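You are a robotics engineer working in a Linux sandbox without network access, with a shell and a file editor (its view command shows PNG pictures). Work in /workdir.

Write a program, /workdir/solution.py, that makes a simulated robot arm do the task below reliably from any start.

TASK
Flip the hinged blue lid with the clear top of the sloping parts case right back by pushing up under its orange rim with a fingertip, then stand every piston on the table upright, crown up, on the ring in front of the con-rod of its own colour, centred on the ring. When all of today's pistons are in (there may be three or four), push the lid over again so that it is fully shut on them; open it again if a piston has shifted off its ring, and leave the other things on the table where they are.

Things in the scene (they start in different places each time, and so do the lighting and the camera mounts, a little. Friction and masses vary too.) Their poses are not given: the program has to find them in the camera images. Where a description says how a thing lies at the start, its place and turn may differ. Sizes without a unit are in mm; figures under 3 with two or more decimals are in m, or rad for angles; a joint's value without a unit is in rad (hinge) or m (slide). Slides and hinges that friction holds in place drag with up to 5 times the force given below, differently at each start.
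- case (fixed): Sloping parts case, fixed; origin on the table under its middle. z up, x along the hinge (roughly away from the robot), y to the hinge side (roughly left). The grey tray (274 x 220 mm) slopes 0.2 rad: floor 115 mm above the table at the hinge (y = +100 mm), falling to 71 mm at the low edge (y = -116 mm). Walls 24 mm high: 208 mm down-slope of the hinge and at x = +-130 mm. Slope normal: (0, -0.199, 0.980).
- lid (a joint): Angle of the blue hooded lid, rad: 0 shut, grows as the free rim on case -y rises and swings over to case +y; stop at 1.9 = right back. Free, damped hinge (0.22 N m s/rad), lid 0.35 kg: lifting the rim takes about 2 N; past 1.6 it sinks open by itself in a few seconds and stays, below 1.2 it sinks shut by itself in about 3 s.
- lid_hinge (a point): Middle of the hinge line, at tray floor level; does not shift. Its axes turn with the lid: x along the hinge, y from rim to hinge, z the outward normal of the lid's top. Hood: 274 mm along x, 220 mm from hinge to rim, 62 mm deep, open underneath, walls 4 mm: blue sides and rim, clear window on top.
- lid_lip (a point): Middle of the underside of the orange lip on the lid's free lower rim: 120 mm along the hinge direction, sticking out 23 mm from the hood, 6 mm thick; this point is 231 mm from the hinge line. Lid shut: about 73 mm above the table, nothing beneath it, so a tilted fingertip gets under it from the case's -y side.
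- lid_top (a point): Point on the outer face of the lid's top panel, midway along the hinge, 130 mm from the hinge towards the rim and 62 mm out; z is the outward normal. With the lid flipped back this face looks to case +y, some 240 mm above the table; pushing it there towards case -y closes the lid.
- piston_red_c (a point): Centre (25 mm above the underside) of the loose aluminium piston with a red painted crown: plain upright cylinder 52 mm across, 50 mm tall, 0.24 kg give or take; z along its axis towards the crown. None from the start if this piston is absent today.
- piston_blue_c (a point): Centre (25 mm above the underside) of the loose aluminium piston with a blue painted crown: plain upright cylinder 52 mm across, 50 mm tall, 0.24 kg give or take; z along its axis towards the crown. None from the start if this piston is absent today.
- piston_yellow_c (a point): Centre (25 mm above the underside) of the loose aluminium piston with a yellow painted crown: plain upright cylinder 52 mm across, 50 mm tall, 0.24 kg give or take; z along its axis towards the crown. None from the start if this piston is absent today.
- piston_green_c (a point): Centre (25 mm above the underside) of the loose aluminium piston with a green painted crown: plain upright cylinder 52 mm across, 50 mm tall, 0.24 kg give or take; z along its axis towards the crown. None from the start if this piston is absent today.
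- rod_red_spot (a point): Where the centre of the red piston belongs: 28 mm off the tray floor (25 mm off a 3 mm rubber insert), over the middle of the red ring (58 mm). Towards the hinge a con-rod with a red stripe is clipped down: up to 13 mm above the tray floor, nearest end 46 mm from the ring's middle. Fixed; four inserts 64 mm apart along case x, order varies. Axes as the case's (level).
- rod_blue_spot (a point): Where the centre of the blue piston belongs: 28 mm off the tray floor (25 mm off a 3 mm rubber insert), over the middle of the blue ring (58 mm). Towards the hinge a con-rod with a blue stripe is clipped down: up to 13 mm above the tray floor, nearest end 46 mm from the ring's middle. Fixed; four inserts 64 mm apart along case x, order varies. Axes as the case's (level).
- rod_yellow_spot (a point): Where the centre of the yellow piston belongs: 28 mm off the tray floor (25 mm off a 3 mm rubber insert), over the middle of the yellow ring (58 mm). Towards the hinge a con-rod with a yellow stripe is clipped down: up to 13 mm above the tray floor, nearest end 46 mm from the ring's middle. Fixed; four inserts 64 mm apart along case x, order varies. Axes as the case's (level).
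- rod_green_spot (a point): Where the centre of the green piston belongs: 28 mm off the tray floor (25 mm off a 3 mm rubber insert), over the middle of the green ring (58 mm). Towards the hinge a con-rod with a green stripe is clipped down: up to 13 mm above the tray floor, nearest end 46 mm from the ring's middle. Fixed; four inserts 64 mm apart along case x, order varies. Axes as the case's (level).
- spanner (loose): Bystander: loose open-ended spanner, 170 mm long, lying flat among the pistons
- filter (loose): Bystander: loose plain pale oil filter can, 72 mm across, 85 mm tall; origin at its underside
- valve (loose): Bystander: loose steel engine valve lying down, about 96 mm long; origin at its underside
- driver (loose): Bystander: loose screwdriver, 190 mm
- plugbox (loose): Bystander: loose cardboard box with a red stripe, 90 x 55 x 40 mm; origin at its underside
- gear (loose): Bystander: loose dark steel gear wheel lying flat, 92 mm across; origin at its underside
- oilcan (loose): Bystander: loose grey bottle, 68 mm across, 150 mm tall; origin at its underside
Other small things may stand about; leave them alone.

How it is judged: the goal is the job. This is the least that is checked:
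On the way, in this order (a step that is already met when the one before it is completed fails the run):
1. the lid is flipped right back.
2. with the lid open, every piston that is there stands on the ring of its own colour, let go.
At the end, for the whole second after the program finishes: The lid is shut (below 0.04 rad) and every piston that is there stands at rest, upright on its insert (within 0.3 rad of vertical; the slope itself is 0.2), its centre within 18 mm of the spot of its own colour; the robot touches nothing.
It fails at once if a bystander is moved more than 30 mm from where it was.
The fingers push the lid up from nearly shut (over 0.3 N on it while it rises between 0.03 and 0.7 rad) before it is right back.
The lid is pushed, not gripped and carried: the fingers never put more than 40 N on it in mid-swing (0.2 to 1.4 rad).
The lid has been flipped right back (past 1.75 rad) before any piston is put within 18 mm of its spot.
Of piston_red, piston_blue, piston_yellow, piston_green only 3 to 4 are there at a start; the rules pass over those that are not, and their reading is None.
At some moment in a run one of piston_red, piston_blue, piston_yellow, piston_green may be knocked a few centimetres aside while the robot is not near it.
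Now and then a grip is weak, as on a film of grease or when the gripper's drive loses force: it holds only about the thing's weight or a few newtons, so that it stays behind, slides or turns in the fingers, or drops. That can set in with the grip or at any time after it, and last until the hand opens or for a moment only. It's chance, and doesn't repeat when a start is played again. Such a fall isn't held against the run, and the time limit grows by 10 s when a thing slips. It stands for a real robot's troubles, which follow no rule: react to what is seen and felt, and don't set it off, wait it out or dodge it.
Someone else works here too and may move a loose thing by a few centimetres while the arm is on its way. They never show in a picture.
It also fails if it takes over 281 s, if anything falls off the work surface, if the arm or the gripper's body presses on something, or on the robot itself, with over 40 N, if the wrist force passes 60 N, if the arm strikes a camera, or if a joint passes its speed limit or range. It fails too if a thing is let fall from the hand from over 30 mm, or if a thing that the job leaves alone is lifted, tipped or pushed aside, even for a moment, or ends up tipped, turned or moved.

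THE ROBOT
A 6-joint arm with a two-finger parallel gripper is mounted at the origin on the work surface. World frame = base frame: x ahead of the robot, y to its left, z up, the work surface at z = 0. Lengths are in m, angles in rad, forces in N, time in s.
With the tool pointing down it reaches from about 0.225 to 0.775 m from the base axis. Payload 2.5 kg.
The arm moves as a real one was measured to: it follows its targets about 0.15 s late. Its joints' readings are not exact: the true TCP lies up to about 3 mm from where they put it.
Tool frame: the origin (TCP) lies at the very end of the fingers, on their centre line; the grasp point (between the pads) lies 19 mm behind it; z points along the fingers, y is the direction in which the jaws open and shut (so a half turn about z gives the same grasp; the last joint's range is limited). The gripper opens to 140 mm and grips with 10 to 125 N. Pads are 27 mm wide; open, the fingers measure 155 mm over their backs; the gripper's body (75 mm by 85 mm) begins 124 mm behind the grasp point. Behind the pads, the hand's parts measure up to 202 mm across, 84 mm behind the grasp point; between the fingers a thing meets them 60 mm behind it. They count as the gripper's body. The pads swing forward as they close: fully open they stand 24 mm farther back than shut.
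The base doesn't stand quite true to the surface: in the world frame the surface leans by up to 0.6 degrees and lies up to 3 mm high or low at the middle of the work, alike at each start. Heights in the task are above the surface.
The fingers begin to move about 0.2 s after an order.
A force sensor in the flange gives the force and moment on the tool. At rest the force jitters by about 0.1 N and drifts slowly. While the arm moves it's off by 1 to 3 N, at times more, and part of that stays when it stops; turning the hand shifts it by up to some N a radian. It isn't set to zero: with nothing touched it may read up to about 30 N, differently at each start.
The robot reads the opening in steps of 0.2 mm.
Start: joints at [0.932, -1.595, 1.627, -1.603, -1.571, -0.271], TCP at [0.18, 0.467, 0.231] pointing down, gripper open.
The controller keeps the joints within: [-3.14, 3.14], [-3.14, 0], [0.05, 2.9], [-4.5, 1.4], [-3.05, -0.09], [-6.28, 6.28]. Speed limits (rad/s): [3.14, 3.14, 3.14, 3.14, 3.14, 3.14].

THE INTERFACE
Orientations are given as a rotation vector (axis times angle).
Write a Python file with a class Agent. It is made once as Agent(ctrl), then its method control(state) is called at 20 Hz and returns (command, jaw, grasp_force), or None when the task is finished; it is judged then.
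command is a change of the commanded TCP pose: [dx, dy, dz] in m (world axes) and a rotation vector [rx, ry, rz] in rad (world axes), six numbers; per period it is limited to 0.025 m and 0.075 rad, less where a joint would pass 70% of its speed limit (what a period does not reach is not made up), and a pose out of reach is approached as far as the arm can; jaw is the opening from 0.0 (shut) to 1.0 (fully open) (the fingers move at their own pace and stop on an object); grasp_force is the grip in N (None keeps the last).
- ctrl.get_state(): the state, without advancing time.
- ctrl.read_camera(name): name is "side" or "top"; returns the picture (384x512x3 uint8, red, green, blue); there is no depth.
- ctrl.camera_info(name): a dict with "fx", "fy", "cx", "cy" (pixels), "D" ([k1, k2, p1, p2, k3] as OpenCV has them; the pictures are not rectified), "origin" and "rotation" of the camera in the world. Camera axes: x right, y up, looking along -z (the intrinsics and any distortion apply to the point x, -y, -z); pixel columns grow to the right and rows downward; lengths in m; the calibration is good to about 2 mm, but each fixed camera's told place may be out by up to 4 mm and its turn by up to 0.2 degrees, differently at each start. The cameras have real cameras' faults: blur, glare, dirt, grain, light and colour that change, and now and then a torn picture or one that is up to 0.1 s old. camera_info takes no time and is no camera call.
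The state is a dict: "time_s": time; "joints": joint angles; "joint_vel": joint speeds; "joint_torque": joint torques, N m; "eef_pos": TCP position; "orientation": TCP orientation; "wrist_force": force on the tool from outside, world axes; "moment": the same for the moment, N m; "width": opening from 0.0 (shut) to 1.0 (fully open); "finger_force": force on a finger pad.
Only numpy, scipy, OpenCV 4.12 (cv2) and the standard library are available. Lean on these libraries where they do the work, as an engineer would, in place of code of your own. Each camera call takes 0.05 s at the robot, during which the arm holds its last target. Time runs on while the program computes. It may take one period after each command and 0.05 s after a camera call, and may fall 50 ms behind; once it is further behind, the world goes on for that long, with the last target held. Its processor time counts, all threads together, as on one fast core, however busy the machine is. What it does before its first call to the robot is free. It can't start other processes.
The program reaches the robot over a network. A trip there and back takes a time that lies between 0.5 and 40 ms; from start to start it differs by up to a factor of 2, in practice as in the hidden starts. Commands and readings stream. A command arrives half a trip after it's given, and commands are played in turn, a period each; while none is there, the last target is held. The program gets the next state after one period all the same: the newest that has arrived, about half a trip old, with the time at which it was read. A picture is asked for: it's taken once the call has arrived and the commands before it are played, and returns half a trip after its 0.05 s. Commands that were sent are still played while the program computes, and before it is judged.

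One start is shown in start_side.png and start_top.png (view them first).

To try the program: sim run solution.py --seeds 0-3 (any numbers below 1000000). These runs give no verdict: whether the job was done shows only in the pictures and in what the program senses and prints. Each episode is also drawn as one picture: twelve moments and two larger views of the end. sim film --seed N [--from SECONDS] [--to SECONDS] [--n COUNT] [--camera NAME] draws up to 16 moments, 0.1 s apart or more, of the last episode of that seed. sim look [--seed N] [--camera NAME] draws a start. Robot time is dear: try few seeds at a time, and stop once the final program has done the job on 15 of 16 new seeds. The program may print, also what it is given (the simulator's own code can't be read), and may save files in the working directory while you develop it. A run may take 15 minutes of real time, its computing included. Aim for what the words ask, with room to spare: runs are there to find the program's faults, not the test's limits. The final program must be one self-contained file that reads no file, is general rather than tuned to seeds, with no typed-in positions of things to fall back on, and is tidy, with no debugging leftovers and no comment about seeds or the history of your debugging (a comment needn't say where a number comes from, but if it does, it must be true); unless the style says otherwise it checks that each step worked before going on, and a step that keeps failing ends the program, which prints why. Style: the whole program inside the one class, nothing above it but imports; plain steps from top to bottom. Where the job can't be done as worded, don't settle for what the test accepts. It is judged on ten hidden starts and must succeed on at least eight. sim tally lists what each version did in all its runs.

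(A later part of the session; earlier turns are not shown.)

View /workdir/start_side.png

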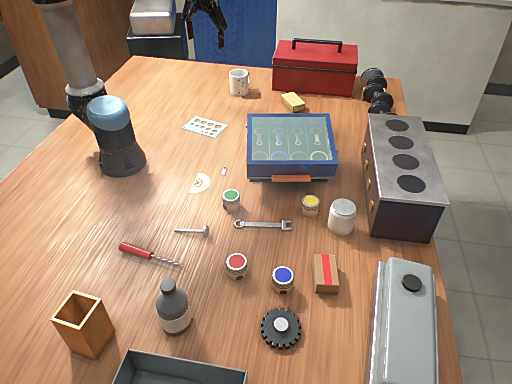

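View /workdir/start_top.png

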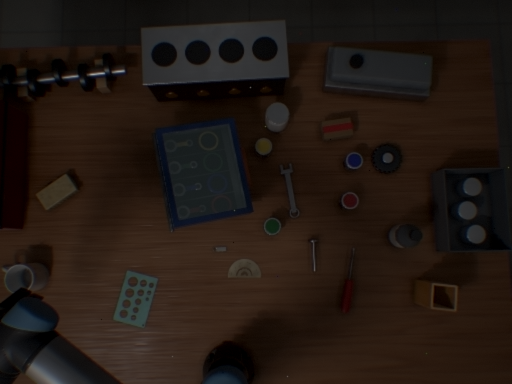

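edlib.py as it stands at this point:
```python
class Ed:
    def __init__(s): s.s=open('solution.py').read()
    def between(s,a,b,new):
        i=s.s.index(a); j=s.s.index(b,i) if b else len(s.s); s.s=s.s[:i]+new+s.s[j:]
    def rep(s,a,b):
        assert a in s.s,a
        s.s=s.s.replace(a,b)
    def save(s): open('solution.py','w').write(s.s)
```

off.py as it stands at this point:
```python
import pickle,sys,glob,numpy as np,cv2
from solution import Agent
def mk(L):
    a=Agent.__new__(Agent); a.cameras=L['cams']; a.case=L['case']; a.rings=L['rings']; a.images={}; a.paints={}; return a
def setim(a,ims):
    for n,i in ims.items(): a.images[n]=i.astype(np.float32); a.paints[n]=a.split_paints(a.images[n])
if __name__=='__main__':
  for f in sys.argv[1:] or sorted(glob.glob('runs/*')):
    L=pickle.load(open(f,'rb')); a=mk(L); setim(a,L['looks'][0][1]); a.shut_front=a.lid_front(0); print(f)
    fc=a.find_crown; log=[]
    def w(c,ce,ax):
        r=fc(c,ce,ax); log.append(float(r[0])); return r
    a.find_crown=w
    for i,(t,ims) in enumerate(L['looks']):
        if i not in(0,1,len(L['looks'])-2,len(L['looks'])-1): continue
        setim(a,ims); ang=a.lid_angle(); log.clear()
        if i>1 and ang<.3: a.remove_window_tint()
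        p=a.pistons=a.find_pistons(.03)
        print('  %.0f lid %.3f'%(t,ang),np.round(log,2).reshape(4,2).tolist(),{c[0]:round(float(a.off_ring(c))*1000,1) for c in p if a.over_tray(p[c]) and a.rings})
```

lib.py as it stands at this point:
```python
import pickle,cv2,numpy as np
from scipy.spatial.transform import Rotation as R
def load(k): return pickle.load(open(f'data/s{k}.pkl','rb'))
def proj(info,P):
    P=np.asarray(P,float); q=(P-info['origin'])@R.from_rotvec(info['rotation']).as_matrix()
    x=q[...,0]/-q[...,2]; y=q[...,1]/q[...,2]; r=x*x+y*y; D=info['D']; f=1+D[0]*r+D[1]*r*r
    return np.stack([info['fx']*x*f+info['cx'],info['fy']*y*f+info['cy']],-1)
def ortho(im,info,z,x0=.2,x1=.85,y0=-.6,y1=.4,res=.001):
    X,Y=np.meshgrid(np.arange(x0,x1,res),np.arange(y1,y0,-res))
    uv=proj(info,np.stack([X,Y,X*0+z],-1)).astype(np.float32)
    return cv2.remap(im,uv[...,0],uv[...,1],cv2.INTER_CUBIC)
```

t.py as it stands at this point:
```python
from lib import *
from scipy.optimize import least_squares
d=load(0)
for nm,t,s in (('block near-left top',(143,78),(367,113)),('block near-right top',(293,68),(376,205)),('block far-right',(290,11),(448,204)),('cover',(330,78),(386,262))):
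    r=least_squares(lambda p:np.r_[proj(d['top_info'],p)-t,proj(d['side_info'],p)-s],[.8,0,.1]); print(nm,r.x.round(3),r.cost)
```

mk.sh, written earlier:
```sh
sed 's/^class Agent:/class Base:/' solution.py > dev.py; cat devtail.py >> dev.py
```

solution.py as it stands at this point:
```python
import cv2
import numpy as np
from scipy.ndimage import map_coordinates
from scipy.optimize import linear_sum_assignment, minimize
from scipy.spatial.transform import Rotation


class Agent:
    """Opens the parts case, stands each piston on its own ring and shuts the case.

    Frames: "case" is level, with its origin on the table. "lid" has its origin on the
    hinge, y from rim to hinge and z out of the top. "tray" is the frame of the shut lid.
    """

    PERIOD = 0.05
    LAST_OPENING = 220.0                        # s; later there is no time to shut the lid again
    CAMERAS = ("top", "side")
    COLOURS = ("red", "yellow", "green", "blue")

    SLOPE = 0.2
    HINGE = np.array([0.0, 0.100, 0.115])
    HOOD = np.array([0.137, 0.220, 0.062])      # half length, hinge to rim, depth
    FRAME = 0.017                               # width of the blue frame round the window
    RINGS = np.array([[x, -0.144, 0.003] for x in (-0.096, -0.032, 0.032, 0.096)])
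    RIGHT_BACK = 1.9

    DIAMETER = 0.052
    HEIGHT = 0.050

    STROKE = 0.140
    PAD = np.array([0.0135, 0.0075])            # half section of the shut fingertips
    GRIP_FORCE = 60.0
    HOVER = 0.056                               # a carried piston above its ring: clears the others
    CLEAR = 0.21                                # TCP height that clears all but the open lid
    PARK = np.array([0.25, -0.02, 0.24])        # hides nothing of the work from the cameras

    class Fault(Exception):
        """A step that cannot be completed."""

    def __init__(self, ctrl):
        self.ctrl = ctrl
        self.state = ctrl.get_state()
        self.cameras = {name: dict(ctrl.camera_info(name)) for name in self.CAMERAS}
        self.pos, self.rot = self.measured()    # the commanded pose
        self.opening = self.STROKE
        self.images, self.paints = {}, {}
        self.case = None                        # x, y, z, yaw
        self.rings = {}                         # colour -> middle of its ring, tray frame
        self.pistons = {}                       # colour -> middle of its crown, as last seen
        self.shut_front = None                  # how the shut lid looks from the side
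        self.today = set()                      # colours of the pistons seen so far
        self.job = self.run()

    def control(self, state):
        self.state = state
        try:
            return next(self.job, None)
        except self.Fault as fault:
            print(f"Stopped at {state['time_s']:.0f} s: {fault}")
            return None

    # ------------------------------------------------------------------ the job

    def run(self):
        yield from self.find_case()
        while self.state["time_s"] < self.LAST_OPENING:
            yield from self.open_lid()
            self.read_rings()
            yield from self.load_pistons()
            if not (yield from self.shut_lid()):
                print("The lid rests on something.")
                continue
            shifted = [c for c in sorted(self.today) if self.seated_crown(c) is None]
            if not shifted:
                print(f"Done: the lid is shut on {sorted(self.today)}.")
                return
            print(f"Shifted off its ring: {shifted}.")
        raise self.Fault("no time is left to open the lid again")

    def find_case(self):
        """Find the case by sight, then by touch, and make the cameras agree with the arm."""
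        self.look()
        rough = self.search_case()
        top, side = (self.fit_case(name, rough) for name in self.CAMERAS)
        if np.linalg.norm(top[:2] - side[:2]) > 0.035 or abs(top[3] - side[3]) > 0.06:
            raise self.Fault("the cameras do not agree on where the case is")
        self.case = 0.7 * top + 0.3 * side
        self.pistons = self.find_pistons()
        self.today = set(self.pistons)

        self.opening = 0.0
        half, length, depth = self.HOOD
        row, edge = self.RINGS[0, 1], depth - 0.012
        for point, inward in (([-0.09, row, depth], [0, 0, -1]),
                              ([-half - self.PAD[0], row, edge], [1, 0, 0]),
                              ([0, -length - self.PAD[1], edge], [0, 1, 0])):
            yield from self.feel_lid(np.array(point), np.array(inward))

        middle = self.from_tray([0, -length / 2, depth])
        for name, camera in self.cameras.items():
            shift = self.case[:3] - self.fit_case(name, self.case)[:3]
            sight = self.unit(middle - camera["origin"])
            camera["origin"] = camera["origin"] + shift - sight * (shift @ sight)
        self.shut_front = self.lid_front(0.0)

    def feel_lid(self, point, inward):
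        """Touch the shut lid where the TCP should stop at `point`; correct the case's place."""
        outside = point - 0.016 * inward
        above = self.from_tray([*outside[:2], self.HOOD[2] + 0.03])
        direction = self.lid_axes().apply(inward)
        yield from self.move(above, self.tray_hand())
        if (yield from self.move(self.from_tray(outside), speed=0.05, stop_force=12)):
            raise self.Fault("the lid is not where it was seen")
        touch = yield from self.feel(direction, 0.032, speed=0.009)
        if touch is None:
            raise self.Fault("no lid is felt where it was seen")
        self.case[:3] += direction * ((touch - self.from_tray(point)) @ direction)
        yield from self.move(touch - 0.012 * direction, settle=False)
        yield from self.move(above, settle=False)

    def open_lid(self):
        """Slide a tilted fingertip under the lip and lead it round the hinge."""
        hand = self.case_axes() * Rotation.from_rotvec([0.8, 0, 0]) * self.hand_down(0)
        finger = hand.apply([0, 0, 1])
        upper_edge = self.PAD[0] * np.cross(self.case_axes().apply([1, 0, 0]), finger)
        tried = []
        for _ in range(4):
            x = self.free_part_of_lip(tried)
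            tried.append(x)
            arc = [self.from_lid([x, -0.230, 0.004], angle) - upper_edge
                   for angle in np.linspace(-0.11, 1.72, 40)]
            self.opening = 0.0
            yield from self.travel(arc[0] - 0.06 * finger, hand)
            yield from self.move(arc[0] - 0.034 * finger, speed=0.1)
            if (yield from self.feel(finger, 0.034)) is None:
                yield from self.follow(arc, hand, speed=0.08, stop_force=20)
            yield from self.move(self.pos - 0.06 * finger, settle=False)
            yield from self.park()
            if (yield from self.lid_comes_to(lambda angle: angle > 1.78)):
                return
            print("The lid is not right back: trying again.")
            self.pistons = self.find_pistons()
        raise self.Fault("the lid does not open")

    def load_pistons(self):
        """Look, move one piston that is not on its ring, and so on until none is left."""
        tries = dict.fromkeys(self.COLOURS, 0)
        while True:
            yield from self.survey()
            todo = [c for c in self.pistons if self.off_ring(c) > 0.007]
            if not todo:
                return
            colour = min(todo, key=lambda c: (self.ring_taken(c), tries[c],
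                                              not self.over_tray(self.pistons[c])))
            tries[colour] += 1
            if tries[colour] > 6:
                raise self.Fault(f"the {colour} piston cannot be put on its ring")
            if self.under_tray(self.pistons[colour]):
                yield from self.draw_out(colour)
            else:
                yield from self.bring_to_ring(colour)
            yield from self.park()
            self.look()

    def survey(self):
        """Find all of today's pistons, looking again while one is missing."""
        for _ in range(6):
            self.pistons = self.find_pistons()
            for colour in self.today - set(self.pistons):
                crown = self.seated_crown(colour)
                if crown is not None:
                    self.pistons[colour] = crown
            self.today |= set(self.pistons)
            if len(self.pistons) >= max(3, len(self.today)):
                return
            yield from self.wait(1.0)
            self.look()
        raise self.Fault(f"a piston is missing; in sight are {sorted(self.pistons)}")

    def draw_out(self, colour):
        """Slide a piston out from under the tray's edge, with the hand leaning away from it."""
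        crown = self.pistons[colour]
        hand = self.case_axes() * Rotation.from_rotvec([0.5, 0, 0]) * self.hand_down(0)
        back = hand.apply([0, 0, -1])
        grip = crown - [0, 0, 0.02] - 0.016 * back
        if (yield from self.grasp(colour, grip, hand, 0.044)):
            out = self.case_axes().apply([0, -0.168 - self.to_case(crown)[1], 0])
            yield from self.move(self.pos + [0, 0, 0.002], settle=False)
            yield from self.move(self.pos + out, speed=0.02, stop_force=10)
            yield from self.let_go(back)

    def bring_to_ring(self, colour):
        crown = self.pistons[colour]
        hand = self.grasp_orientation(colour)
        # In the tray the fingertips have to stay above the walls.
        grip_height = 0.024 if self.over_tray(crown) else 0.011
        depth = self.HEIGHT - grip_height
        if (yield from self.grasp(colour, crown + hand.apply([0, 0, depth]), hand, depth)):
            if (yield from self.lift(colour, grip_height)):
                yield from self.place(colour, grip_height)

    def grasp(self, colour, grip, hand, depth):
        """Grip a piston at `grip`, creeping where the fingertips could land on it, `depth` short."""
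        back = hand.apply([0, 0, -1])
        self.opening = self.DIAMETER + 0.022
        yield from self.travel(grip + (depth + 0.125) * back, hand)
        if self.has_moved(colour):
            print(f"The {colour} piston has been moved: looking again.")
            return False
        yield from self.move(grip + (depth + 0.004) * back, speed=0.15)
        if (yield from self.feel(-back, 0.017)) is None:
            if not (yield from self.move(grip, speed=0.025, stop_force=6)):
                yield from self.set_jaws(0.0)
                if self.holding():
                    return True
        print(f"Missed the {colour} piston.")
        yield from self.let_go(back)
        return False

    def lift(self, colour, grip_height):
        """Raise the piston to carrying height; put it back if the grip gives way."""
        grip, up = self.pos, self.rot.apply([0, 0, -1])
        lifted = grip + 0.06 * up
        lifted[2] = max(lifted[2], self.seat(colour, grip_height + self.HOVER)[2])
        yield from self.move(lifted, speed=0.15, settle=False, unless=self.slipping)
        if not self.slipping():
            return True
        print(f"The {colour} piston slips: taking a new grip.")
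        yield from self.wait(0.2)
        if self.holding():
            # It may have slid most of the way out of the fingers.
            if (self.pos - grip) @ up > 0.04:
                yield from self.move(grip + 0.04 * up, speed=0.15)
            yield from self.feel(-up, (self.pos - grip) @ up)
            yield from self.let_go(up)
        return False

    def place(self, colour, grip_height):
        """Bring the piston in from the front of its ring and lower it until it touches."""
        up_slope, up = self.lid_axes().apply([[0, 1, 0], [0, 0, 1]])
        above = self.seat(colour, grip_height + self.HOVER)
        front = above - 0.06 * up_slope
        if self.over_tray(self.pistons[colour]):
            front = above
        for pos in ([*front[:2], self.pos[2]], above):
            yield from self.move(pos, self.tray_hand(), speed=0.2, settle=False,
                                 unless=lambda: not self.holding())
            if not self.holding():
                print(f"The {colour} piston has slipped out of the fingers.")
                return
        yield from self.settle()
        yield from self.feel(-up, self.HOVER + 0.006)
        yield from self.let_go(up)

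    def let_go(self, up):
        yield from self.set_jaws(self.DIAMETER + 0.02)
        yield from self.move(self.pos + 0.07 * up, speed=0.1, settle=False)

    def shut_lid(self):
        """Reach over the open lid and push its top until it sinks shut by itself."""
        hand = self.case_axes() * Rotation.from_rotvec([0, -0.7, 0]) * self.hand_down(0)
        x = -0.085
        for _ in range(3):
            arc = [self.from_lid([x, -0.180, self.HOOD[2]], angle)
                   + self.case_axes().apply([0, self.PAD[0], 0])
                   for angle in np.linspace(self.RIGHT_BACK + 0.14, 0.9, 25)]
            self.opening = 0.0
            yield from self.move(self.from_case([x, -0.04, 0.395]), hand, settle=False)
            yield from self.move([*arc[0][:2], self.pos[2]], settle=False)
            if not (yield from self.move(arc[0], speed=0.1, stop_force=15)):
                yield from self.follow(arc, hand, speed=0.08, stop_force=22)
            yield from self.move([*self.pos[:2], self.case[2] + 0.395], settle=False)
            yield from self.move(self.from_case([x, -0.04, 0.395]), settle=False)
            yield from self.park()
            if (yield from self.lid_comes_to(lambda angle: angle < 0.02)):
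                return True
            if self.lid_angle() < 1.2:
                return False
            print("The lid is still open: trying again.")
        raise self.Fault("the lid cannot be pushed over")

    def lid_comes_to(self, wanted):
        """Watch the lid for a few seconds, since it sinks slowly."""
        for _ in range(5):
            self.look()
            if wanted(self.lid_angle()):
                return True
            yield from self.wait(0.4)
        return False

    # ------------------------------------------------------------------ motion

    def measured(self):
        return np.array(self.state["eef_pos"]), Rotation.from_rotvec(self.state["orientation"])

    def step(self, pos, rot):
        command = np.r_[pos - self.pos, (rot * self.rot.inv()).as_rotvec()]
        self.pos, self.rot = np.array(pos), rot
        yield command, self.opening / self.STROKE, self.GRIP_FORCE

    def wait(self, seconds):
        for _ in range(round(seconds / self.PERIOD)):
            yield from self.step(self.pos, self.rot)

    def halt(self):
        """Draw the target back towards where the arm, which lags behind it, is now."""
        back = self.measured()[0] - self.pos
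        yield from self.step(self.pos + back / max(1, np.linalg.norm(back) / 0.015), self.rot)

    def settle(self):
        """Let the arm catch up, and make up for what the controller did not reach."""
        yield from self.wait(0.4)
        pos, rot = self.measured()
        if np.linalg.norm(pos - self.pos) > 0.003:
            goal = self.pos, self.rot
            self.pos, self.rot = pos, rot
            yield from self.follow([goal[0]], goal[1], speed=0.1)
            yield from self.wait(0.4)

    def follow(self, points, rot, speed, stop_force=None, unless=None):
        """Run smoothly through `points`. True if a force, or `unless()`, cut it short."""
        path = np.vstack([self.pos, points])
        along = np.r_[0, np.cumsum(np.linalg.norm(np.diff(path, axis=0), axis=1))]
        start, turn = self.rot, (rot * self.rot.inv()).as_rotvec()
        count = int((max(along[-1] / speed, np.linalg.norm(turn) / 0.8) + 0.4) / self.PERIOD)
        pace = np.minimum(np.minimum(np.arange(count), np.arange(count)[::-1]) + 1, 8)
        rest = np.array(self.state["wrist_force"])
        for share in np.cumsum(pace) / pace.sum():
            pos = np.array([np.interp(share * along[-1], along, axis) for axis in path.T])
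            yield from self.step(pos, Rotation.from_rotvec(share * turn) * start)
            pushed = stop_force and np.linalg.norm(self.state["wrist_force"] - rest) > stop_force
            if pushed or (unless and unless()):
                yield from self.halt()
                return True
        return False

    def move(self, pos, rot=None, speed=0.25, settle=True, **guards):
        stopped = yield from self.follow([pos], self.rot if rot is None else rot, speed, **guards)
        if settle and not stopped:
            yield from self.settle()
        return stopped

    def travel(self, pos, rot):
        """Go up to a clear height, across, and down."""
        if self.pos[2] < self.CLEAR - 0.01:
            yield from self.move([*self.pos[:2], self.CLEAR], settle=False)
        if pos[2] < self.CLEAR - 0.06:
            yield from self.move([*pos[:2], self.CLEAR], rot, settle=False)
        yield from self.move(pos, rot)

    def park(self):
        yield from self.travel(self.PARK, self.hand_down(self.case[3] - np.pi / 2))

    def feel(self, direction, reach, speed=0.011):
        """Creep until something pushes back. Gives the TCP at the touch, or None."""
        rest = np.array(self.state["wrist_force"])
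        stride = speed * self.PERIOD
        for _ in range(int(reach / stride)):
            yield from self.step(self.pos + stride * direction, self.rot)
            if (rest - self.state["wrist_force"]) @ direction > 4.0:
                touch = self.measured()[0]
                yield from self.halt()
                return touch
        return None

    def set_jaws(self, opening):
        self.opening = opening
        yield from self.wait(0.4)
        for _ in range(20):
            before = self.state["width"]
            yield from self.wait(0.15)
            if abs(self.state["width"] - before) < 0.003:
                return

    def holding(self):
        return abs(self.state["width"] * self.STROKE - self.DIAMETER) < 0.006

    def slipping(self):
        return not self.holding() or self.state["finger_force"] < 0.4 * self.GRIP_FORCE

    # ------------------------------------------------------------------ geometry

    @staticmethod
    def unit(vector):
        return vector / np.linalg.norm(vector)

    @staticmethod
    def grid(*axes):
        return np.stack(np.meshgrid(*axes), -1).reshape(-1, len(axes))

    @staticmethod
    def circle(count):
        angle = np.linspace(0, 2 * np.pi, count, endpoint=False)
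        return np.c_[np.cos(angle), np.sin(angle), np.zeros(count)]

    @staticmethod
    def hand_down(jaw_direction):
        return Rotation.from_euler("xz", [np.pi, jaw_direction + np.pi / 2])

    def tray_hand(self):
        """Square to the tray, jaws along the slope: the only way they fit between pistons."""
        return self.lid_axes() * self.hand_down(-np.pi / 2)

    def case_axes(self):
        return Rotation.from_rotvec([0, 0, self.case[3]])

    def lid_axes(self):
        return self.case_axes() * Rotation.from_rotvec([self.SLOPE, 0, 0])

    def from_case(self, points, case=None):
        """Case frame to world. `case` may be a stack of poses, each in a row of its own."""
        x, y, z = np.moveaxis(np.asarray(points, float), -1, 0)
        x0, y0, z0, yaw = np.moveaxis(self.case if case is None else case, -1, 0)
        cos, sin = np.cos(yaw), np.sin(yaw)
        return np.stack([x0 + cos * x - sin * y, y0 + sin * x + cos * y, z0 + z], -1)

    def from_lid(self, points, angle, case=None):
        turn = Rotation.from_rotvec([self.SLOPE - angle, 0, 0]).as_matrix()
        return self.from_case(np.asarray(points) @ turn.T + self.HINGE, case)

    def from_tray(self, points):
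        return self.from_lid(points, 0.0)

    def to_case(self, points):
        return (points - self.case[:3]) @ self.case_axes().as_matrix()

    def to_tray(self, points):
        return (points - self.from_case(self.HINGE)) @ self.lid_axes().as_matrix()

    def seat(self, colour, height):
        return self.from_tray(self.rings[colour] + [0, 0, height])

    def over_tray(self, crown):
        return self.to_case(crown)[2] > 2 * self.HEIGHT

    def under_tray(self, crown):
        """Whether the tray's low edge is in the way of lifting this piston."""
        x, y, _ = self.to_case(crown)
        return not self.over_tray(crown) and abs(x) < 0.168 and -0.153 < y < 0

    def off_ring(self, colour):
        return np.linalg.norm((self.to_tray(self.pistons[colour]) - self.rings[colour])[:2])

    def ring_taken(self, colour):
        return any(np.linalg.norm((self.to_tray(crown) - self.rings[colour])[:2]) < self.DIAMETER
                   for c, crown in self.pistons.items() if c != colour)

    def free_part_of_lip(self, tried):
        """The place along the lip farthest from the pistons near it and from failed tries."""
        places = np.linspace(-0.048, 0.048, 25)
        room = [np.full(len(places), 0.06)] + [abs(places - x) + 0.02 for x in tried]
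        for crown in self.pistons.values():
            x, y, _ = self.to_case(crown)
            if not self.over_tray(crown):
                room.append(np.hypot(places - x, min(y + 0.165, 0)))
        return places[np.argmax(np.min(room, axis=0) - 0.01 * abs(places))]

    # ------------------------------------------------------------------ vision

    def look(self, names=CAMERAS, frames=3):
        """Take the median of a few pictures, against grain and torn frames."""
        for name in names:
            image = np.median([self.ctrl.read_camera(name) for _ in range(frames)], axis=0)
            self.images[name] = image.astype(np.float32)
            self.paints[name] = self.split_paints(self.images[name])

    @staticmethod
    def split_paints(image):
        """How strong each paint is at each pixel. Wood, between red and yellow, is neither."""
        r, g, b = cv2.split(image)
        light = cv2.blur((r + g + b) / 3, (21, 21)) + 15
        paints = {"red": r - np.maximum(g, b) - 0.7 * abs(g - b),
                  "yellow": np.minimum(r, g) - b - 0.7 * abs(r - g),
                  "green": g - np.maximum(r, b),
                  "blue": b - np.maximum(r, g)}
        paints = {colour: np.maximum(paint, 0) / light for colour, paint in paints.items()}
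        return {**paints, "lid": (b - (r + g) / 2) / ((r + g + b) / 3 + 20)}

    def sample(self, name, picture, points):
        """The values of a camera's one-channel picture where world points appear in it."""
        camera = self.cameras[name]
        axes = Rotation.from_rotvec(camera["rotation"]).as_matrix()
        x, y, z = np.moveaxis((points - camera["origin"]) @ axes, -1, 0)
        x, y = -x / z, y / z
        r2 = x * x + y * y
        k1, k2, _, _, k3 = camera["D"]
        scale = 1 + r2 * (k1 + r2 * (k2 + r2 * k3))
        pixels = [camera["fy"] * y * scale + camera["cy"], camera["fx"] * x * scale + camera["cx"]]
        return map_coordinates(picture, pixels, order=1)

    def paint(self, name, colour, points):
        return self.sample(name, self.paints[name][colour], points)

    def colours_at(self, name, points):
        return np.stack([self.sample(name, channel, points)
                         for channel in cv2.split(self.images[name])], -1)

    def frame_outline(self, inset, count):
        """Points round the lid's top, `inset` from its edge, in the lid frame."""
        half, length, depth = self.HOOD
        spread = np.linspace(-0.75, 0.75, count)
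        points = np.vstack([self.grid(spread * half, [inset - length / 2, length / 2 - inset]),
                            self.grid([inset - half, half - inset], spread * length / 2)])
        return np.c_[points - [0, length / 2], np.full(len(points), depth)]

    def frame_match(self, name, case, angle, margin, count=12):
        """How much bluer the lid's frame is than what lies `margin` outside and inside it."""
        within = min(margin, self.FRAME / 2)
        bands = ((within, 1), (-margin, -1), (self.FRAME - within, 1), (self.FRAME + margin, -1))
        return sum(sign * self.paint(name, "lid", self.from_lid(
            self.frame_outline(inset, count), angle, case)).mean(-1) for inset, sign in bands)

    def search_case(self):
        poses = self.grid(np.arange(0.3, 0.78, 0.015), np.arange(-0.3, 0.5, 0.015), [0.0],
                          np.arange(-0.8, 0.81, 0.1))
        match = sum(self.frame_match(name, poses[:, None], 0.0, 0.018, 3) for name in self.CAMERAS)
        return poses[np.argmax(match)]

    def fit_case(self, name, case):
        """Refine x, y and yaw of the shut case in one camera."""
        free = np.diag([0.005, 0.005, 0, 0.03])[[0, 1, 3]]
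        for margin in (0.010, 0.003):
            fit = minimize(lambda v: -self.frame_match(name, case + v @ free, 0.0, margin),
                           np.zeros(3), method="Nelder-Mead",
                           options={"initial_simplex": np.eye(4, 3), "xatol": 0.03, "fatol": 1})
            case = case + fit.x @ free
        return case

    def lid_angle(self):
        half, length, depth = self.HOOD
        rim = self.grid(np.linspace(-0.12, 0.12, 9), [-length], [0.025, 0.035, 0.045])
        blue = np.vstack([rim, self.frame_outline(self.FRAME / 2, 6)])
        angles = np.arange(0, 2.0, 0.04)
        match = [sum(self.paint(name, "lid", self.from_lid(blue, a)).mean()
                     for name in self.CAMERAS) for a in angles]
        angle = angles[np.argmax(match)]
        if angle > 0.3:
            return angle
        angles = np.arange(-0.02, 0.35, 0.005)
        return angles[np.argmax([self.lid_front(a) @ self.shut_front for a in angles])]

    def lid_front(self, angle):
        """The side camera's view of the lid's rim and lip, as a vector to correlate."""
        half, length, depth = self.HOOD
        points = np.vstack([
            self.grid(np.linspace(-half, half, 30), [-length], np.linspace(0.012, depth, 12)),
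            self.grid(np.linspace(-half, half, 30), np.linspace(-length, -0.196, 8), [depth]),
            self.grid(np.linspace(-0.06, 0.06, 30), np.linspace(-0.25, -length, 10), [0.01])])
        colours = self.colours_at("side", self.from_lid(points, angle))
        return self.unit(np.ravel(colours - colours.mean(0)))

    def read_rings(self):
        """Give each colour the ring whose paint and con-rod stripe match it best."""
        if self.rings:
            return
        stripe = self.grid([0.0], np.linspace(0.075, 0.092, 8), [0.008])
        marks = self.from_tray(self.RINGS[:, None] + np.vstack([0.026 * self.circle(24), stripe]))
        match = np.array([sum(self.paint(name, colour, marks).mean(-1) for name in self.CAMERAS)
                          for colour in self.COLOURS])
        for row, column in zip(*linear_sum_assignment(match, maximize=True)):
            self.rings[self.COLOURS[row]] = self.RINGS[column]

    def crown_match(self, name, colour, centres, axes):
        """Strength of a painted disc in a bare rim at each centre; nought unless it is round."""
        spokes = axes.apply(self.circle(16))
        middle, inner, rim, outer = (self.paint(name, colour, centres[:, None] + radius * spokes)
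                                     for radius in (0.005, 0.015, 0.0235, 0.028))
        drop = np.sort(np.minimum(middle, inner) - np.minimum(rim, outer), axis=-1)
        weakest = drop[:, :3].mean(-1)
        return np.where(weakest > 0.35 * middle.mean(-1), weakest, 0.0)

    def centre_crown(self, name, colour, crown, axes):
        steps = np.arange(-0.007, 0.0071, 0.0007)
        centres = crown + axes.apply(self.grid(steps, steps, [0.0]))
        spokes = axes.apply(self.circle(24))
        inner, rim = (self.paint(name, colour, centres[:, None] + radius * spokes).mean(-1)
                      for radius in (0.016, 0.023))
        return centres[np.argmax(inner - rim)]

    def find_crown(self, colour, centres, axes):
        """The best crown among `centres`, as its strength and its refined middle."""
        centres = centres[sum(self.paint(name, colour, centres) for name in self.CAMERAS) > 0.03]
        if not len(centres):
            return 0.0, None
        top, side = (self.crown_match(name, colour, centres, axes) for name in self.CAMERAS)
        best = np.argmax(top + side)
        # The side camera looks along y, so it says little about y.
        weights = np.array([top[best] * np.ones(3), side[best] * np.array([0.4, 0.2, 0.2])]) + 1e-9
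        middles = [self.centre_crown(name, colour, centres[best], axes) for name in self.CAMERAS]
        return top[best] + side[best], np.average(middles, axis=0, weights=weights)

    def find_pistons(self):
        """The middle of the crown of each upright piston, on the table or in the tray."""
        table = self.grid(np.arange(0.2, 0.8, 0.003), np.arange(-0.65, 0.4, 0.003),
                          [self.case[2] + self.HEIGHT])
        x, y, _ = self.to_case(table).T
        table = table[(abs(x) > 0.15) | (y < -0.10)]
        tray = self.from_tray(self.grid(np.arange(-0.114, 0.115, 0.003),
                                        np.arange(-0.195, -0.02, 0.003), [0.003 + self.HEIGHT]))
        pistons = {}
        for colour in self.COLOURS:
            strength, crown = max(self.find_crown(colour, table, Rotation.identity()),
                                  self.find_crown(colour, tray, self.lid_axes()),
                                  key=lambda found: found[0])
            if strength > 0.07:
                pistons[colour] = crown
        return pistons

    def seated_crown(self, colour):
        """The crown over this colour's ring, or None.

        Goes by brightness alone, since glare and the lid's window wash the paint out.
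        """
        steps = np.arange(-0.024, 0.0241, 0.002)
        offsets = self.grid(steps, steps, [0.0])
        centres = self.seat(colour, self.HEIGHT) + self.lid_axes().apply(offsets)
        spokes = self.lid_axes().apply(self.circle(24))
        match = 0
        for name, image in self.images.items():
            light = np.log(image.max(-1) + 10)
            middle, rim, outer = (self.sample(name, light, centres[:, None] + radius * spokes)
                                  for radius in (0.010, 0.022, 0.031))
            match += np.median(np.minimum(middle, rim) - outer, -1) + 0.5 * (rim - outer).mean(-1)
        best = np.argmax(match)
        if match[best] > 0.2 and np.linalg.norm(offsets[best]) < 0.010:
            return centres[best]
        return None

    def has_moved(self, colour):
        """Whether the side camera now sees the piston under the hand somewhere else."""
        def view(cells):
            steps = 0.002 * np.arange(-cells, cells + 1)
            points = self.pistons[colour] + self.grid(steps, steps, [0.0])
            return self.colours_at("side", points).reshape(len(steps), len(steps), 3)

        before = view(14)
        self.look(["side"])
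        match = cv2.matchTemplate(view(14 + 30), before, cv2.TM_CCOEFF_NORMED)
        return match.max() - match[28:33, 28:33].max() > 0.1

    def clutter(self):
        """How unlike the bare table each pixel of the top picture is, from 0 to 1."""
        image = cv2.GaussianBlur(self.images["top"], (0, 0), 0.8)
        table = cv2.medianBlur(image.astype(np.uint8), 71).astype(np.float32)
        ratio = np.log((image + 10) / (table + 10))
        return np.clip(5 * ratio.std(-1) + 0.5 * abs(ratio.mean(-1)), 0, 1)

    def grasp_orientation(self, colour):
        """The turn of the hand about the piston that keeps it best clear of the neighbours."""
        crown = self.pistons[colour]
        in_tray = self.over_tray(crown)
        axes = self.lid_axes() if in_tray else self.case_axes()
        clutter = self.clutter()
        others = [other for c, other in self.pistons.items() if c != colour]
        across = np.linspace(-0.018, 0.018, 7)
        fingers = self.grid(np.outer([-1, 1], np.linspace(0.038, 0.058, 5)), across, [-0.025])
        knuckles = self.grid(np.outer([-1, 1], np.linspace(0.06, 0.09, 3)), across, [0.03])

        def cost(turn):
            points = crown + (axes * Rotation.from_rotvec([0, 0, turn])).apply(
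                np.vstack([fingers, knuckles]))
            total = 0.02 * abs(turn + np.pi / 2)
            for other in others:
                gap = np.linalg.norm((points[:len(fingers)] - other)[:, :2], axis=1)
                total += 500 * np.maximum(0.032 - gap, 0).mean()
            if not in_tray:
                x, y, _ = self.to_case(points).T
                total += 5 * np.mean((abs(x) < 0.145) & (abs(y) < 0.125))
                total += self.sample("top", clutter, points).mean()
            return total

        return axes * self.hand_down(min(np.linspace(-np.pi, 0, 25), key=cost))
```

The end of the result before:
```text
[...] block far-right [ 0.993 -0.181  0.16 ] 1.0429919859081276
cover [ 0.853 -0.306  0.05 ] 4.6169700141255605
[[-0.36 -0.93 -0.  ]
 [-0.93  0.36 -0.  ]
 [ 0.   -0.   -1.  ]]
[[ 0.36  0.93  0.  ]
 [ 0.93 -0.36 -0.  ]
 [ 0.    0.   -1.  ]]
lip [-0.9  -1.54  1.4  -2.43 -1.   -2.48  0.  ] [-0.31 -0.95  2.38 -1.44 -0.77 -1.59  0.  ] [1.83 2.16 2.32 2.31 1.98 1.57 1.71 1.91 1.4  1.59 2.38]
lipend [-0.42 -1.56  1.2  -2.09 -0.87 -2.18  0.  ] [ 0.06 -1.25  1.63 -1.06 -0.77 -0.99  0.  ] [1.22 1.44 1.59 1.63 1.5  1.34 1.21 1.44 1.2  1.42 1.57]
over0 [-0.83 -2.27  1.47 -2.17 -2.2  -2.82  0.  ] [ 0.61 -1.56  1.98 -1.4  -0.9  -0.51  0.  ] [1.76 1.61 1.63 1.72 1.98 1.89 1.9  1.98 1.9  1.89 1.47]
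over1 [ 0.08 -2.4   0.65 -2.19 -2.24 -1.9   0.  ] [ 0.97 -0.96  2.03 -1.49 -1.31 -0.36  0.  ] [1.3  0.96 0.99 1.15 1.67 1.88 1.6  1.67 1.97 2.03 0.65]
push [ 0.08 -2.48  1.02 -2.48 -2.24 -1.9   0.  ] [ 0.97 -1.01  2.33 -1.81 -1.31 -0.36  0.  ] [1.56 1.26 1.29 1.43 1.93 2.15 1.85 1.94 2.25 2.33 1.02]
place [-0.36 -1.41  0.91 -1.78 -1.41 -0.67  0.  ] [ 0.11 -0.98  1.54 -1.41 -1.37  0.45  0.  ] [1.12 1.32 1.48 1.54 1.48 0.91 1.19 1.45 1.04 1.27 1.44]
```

```bash
cd /workdir; cat > ed4.py <<'E'
from edlib import Ed
e=Ed()
e.rep('''        row, edge = self.RINGS[0, 1], depth - 0.012
''','''        row, edge = self.RINGS[0, 1], depth - 0.012
        yield from self.move([*self.from_tray([-0.09, row, depth])[:2], self.CLEAR],
                             self.tray_hand(), settle=False)
''')
e.rep("yield from self.move(above, self.tray_hand())\n        if (yield from self.move(self.from_tray(outside), speed=0.05, stop_force=12)):",
"yield from self.move(above, settle=False)\n        if (yield from self.move(self.from_tray(outside), speed=0.05, stop_force=8)):")
e.between("        hand = self.case_axes() * Rotation.from_rotvec([0.8, 0, 0])","        tried = []",'''        # The wrist is not swung far out beyond the case, where the bench is cluttered.
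        hand = Rotation.from_euler("xz", [0.8, min(self.case[3], 0.25)]) * self.hand_down(0)
        finger = hand.apply([0, 0, 1])
        upper_edge = hand.apply([self.PAD[0], 0, 0])
''')
e.rep("np.linspace(-0.11, 1.72, 40)","np.linspace(-0.115, 1.72, 40)")
e.rep("if self.under_tray(self.pistons[colour]):","if self.under_tray(self.pistons[colour]):")
e.between("        crown = self.pistons[colour]\n        hand = self.case_axes() * Rotation.from_rotvec([0.5","    def bring_to_ring",'''        crown = self.pistons[colour]
        gap, outward = self.beside_tray(crown)
        lean = np.clip(14 * (0.037 - gap), 0.1, 0.5)
        along_edge = np.cross([0, 0, 1], outward)
        jaws = np.arctan2(along_edge[1], along_edge[0])
        jaws = (jaws + 0.75 * np.pi - self.case[3]) % np.pi - 0.75 * np.pi + self.case[3]
        hand = Rotation.from_rotvec(lean * along_edge) * self.hand_down(jaws)
        grip = crown - [0, 0, 0.02] + hand.apply([0, 0, 0.016])
        if (yield from self.grasp(colour, grip, hand, 0.044)):
            yield from self.move(self.pos + [0, 0, 0.002], settle=False)
            yield from self.move(self.pos + (0.042 - gap) * outward, speed=0.02, stop_force=10)
            yield from self.let_go()

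''')
e.rep("self.let_go(back)","self.let_go()"); e.rep("self.let_go(up)","self.let_go()")
e.rep("def let_go(self, up):","def let_go(self):"); e.rep("self.move(self.pos + 0.07 * up, speed=0.1, settle=False)","self.move(self.pos - self.rot.apply([0, 0, 0.07]), speed=0.12, settle=False)")
e.between("    def under_tray(self","    def off_ring",'''    def beside_tray(self, point):
        """How far outside the tray's outline a point lies, seen from above, and which way."""
        x, y, _ = self.to_case(point)
        beyond = np.array([x - np.clip(x, -0.137, 0.137), y - np.clip(y, -0.121, 0.2), 0])
        gap = np.linalg.norm(beyond)
        return gap, self.case_axes().apply(beyond / gap if gap > 0 else [0, -1, 0])

    def under_tray(self, crown):
        """Whether the tray's edge is in the way of lifting this piston."""
        return not self.over_tray(crown) and self.beside_tray(crown)[0] < 0.031

''')
e.rep('''        lifted[2] = max(lifted[2], self.seat(colour, grip_height + self.HOVER)[2])
''','''        lifted[2] = max(lifted[2], self.seat(colour, grip_height + self.HOVER)[2])
        if self.to_case(grip)[1] > -0.12 and not self.over_tray(self.pistons[colour]):
            lifted[2] += 0.04                   # from beside the tray it crosses the other rings
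''')
e.between("    def clutter(self):","    def grasp_orientation",'''    def clutter(self, crown):
        """Nearness, from 0 to 1, of each pixel of the top picture to a thing on the table.

        Things differ from the table in hue; shadows, which are only darker, count little.
        The piston with this crown does not count.
        """
        image = cv2.GaussianBlur(self.images["top"], (0, 0), 0.8)
        table = cv2.medianBlur(image.astype(np.uint8), 71).astype(np.float32)
        ratio = np.log((image + 10) / (table + 10))
        unlike = np.clip(6 * ratio.std(-1) + 0.2 * abs(ratio.mean(-1)) - 0.15, 0, 1)
        rim = crown + (self.DIAMETER / 2 + 0.004) * self.circle(24)
        outline = self.project("top", np.vstack([rim, rim - [0, 0, self.HEIGHT]]))[::-1].T
        cv2.fillConvexPoly(unlike, cv2.convexHull(outline.round().astype(np.int32)), 0)
        return cv2.GaussianBlur(cv2.dilate(unlike ** 2, np.ones((3, 3))), (0, 0), 2.5)

''')
e.rep("self.clutter()","self.clutter(crown)")
e.rep('''    def sample(self, name, picture, points):
        """The values of a camera's one-channel picture where world points appear in it."""
''','''    def project(self, name, points):
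        """The rows and the columns at which a camera sees world points."""
''')
e.between("        pixels = [camera","    def paint(",'''        return np.array([camera["fy"] * y * scale + camera["cy"],
                         camera["fx"] * x * scale + camera["cx"]])

    def sample(self, name, picture, points):
        return map_coordinates(picture, self.project(name, points), order=1)

''')
e.rep("total = 0.02 * abs(turn + np.pi / 2)","total = 0.005 * abs(turn + np.pi / 2)")
e.rep("np.linspace(0.038, 0.058, 5)), across","np.linspace(0.036, 0.054, 7)), across")
e.save()
E
python3 ed4.py; sh mk.sh; python3 -c "
from solution import *
print((Rotation.from_euler('xz',[.8,0])*Agent.hand_down(0)).apply([1,0,0]))"
cat > t.py <<'E'
from off import *
from lib import load,proj
cams={n:dict(load(3)[n+'_info'],origin=np.mean([load(k)[n+'_info']['origin'] for k in range(12)],0),rotation=np.mean([load(k)[n+'_info']['rotation'] for k in range(12)],0)) for n in('top','side')}
out=[]
for s in [103,105,107,109,115,116,121,123,127,128,130,134,135,139,141,143,149,150,151,152]:
    a=mk(dict(cams=cams,case=None,rings={})); a.CAMERAS=('top','top'); im=cv2.imread(f'looks/{s}_top.png'); setim(a,{'top':im[...,::-1]})
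    a.case=a.fit_case('top',a.search_case()); a.pistons=a.find_pistons()
    v=cv2.resize(np.clip(im*(130/im[100:300,200:420].mean()),0,255).astype(np.uint8),None,fx=2,fy=2,interpolation=cv2.INTER_CUBIC)
    for c,p in a.pistons.items():
        h=a.grasp_orientation(c)
        for sg in(-1,1):
            q=proj(cams['top'],p+h.apply([[x,sg*y,.03] for x,y in((-.0135,.037),(.0135,.037),(.0135,.047),(-.0135,.047))]))*2+.5
            cv2.polylines(v,[q.round().astype(np.int32)],True,(255,0,255),1)
    out.append(v[170:570,420:880])
cv2.imwrite(f'pics/g0.png',np.vstack([np.hstack(out[i:i+4]) for i in range(0,20,4)]))
E
python3 t.py
```

View /workdir/pics/g0.png

```text
[6.93889390e-17 6.96706709e-01 7.17356091e-01]
```

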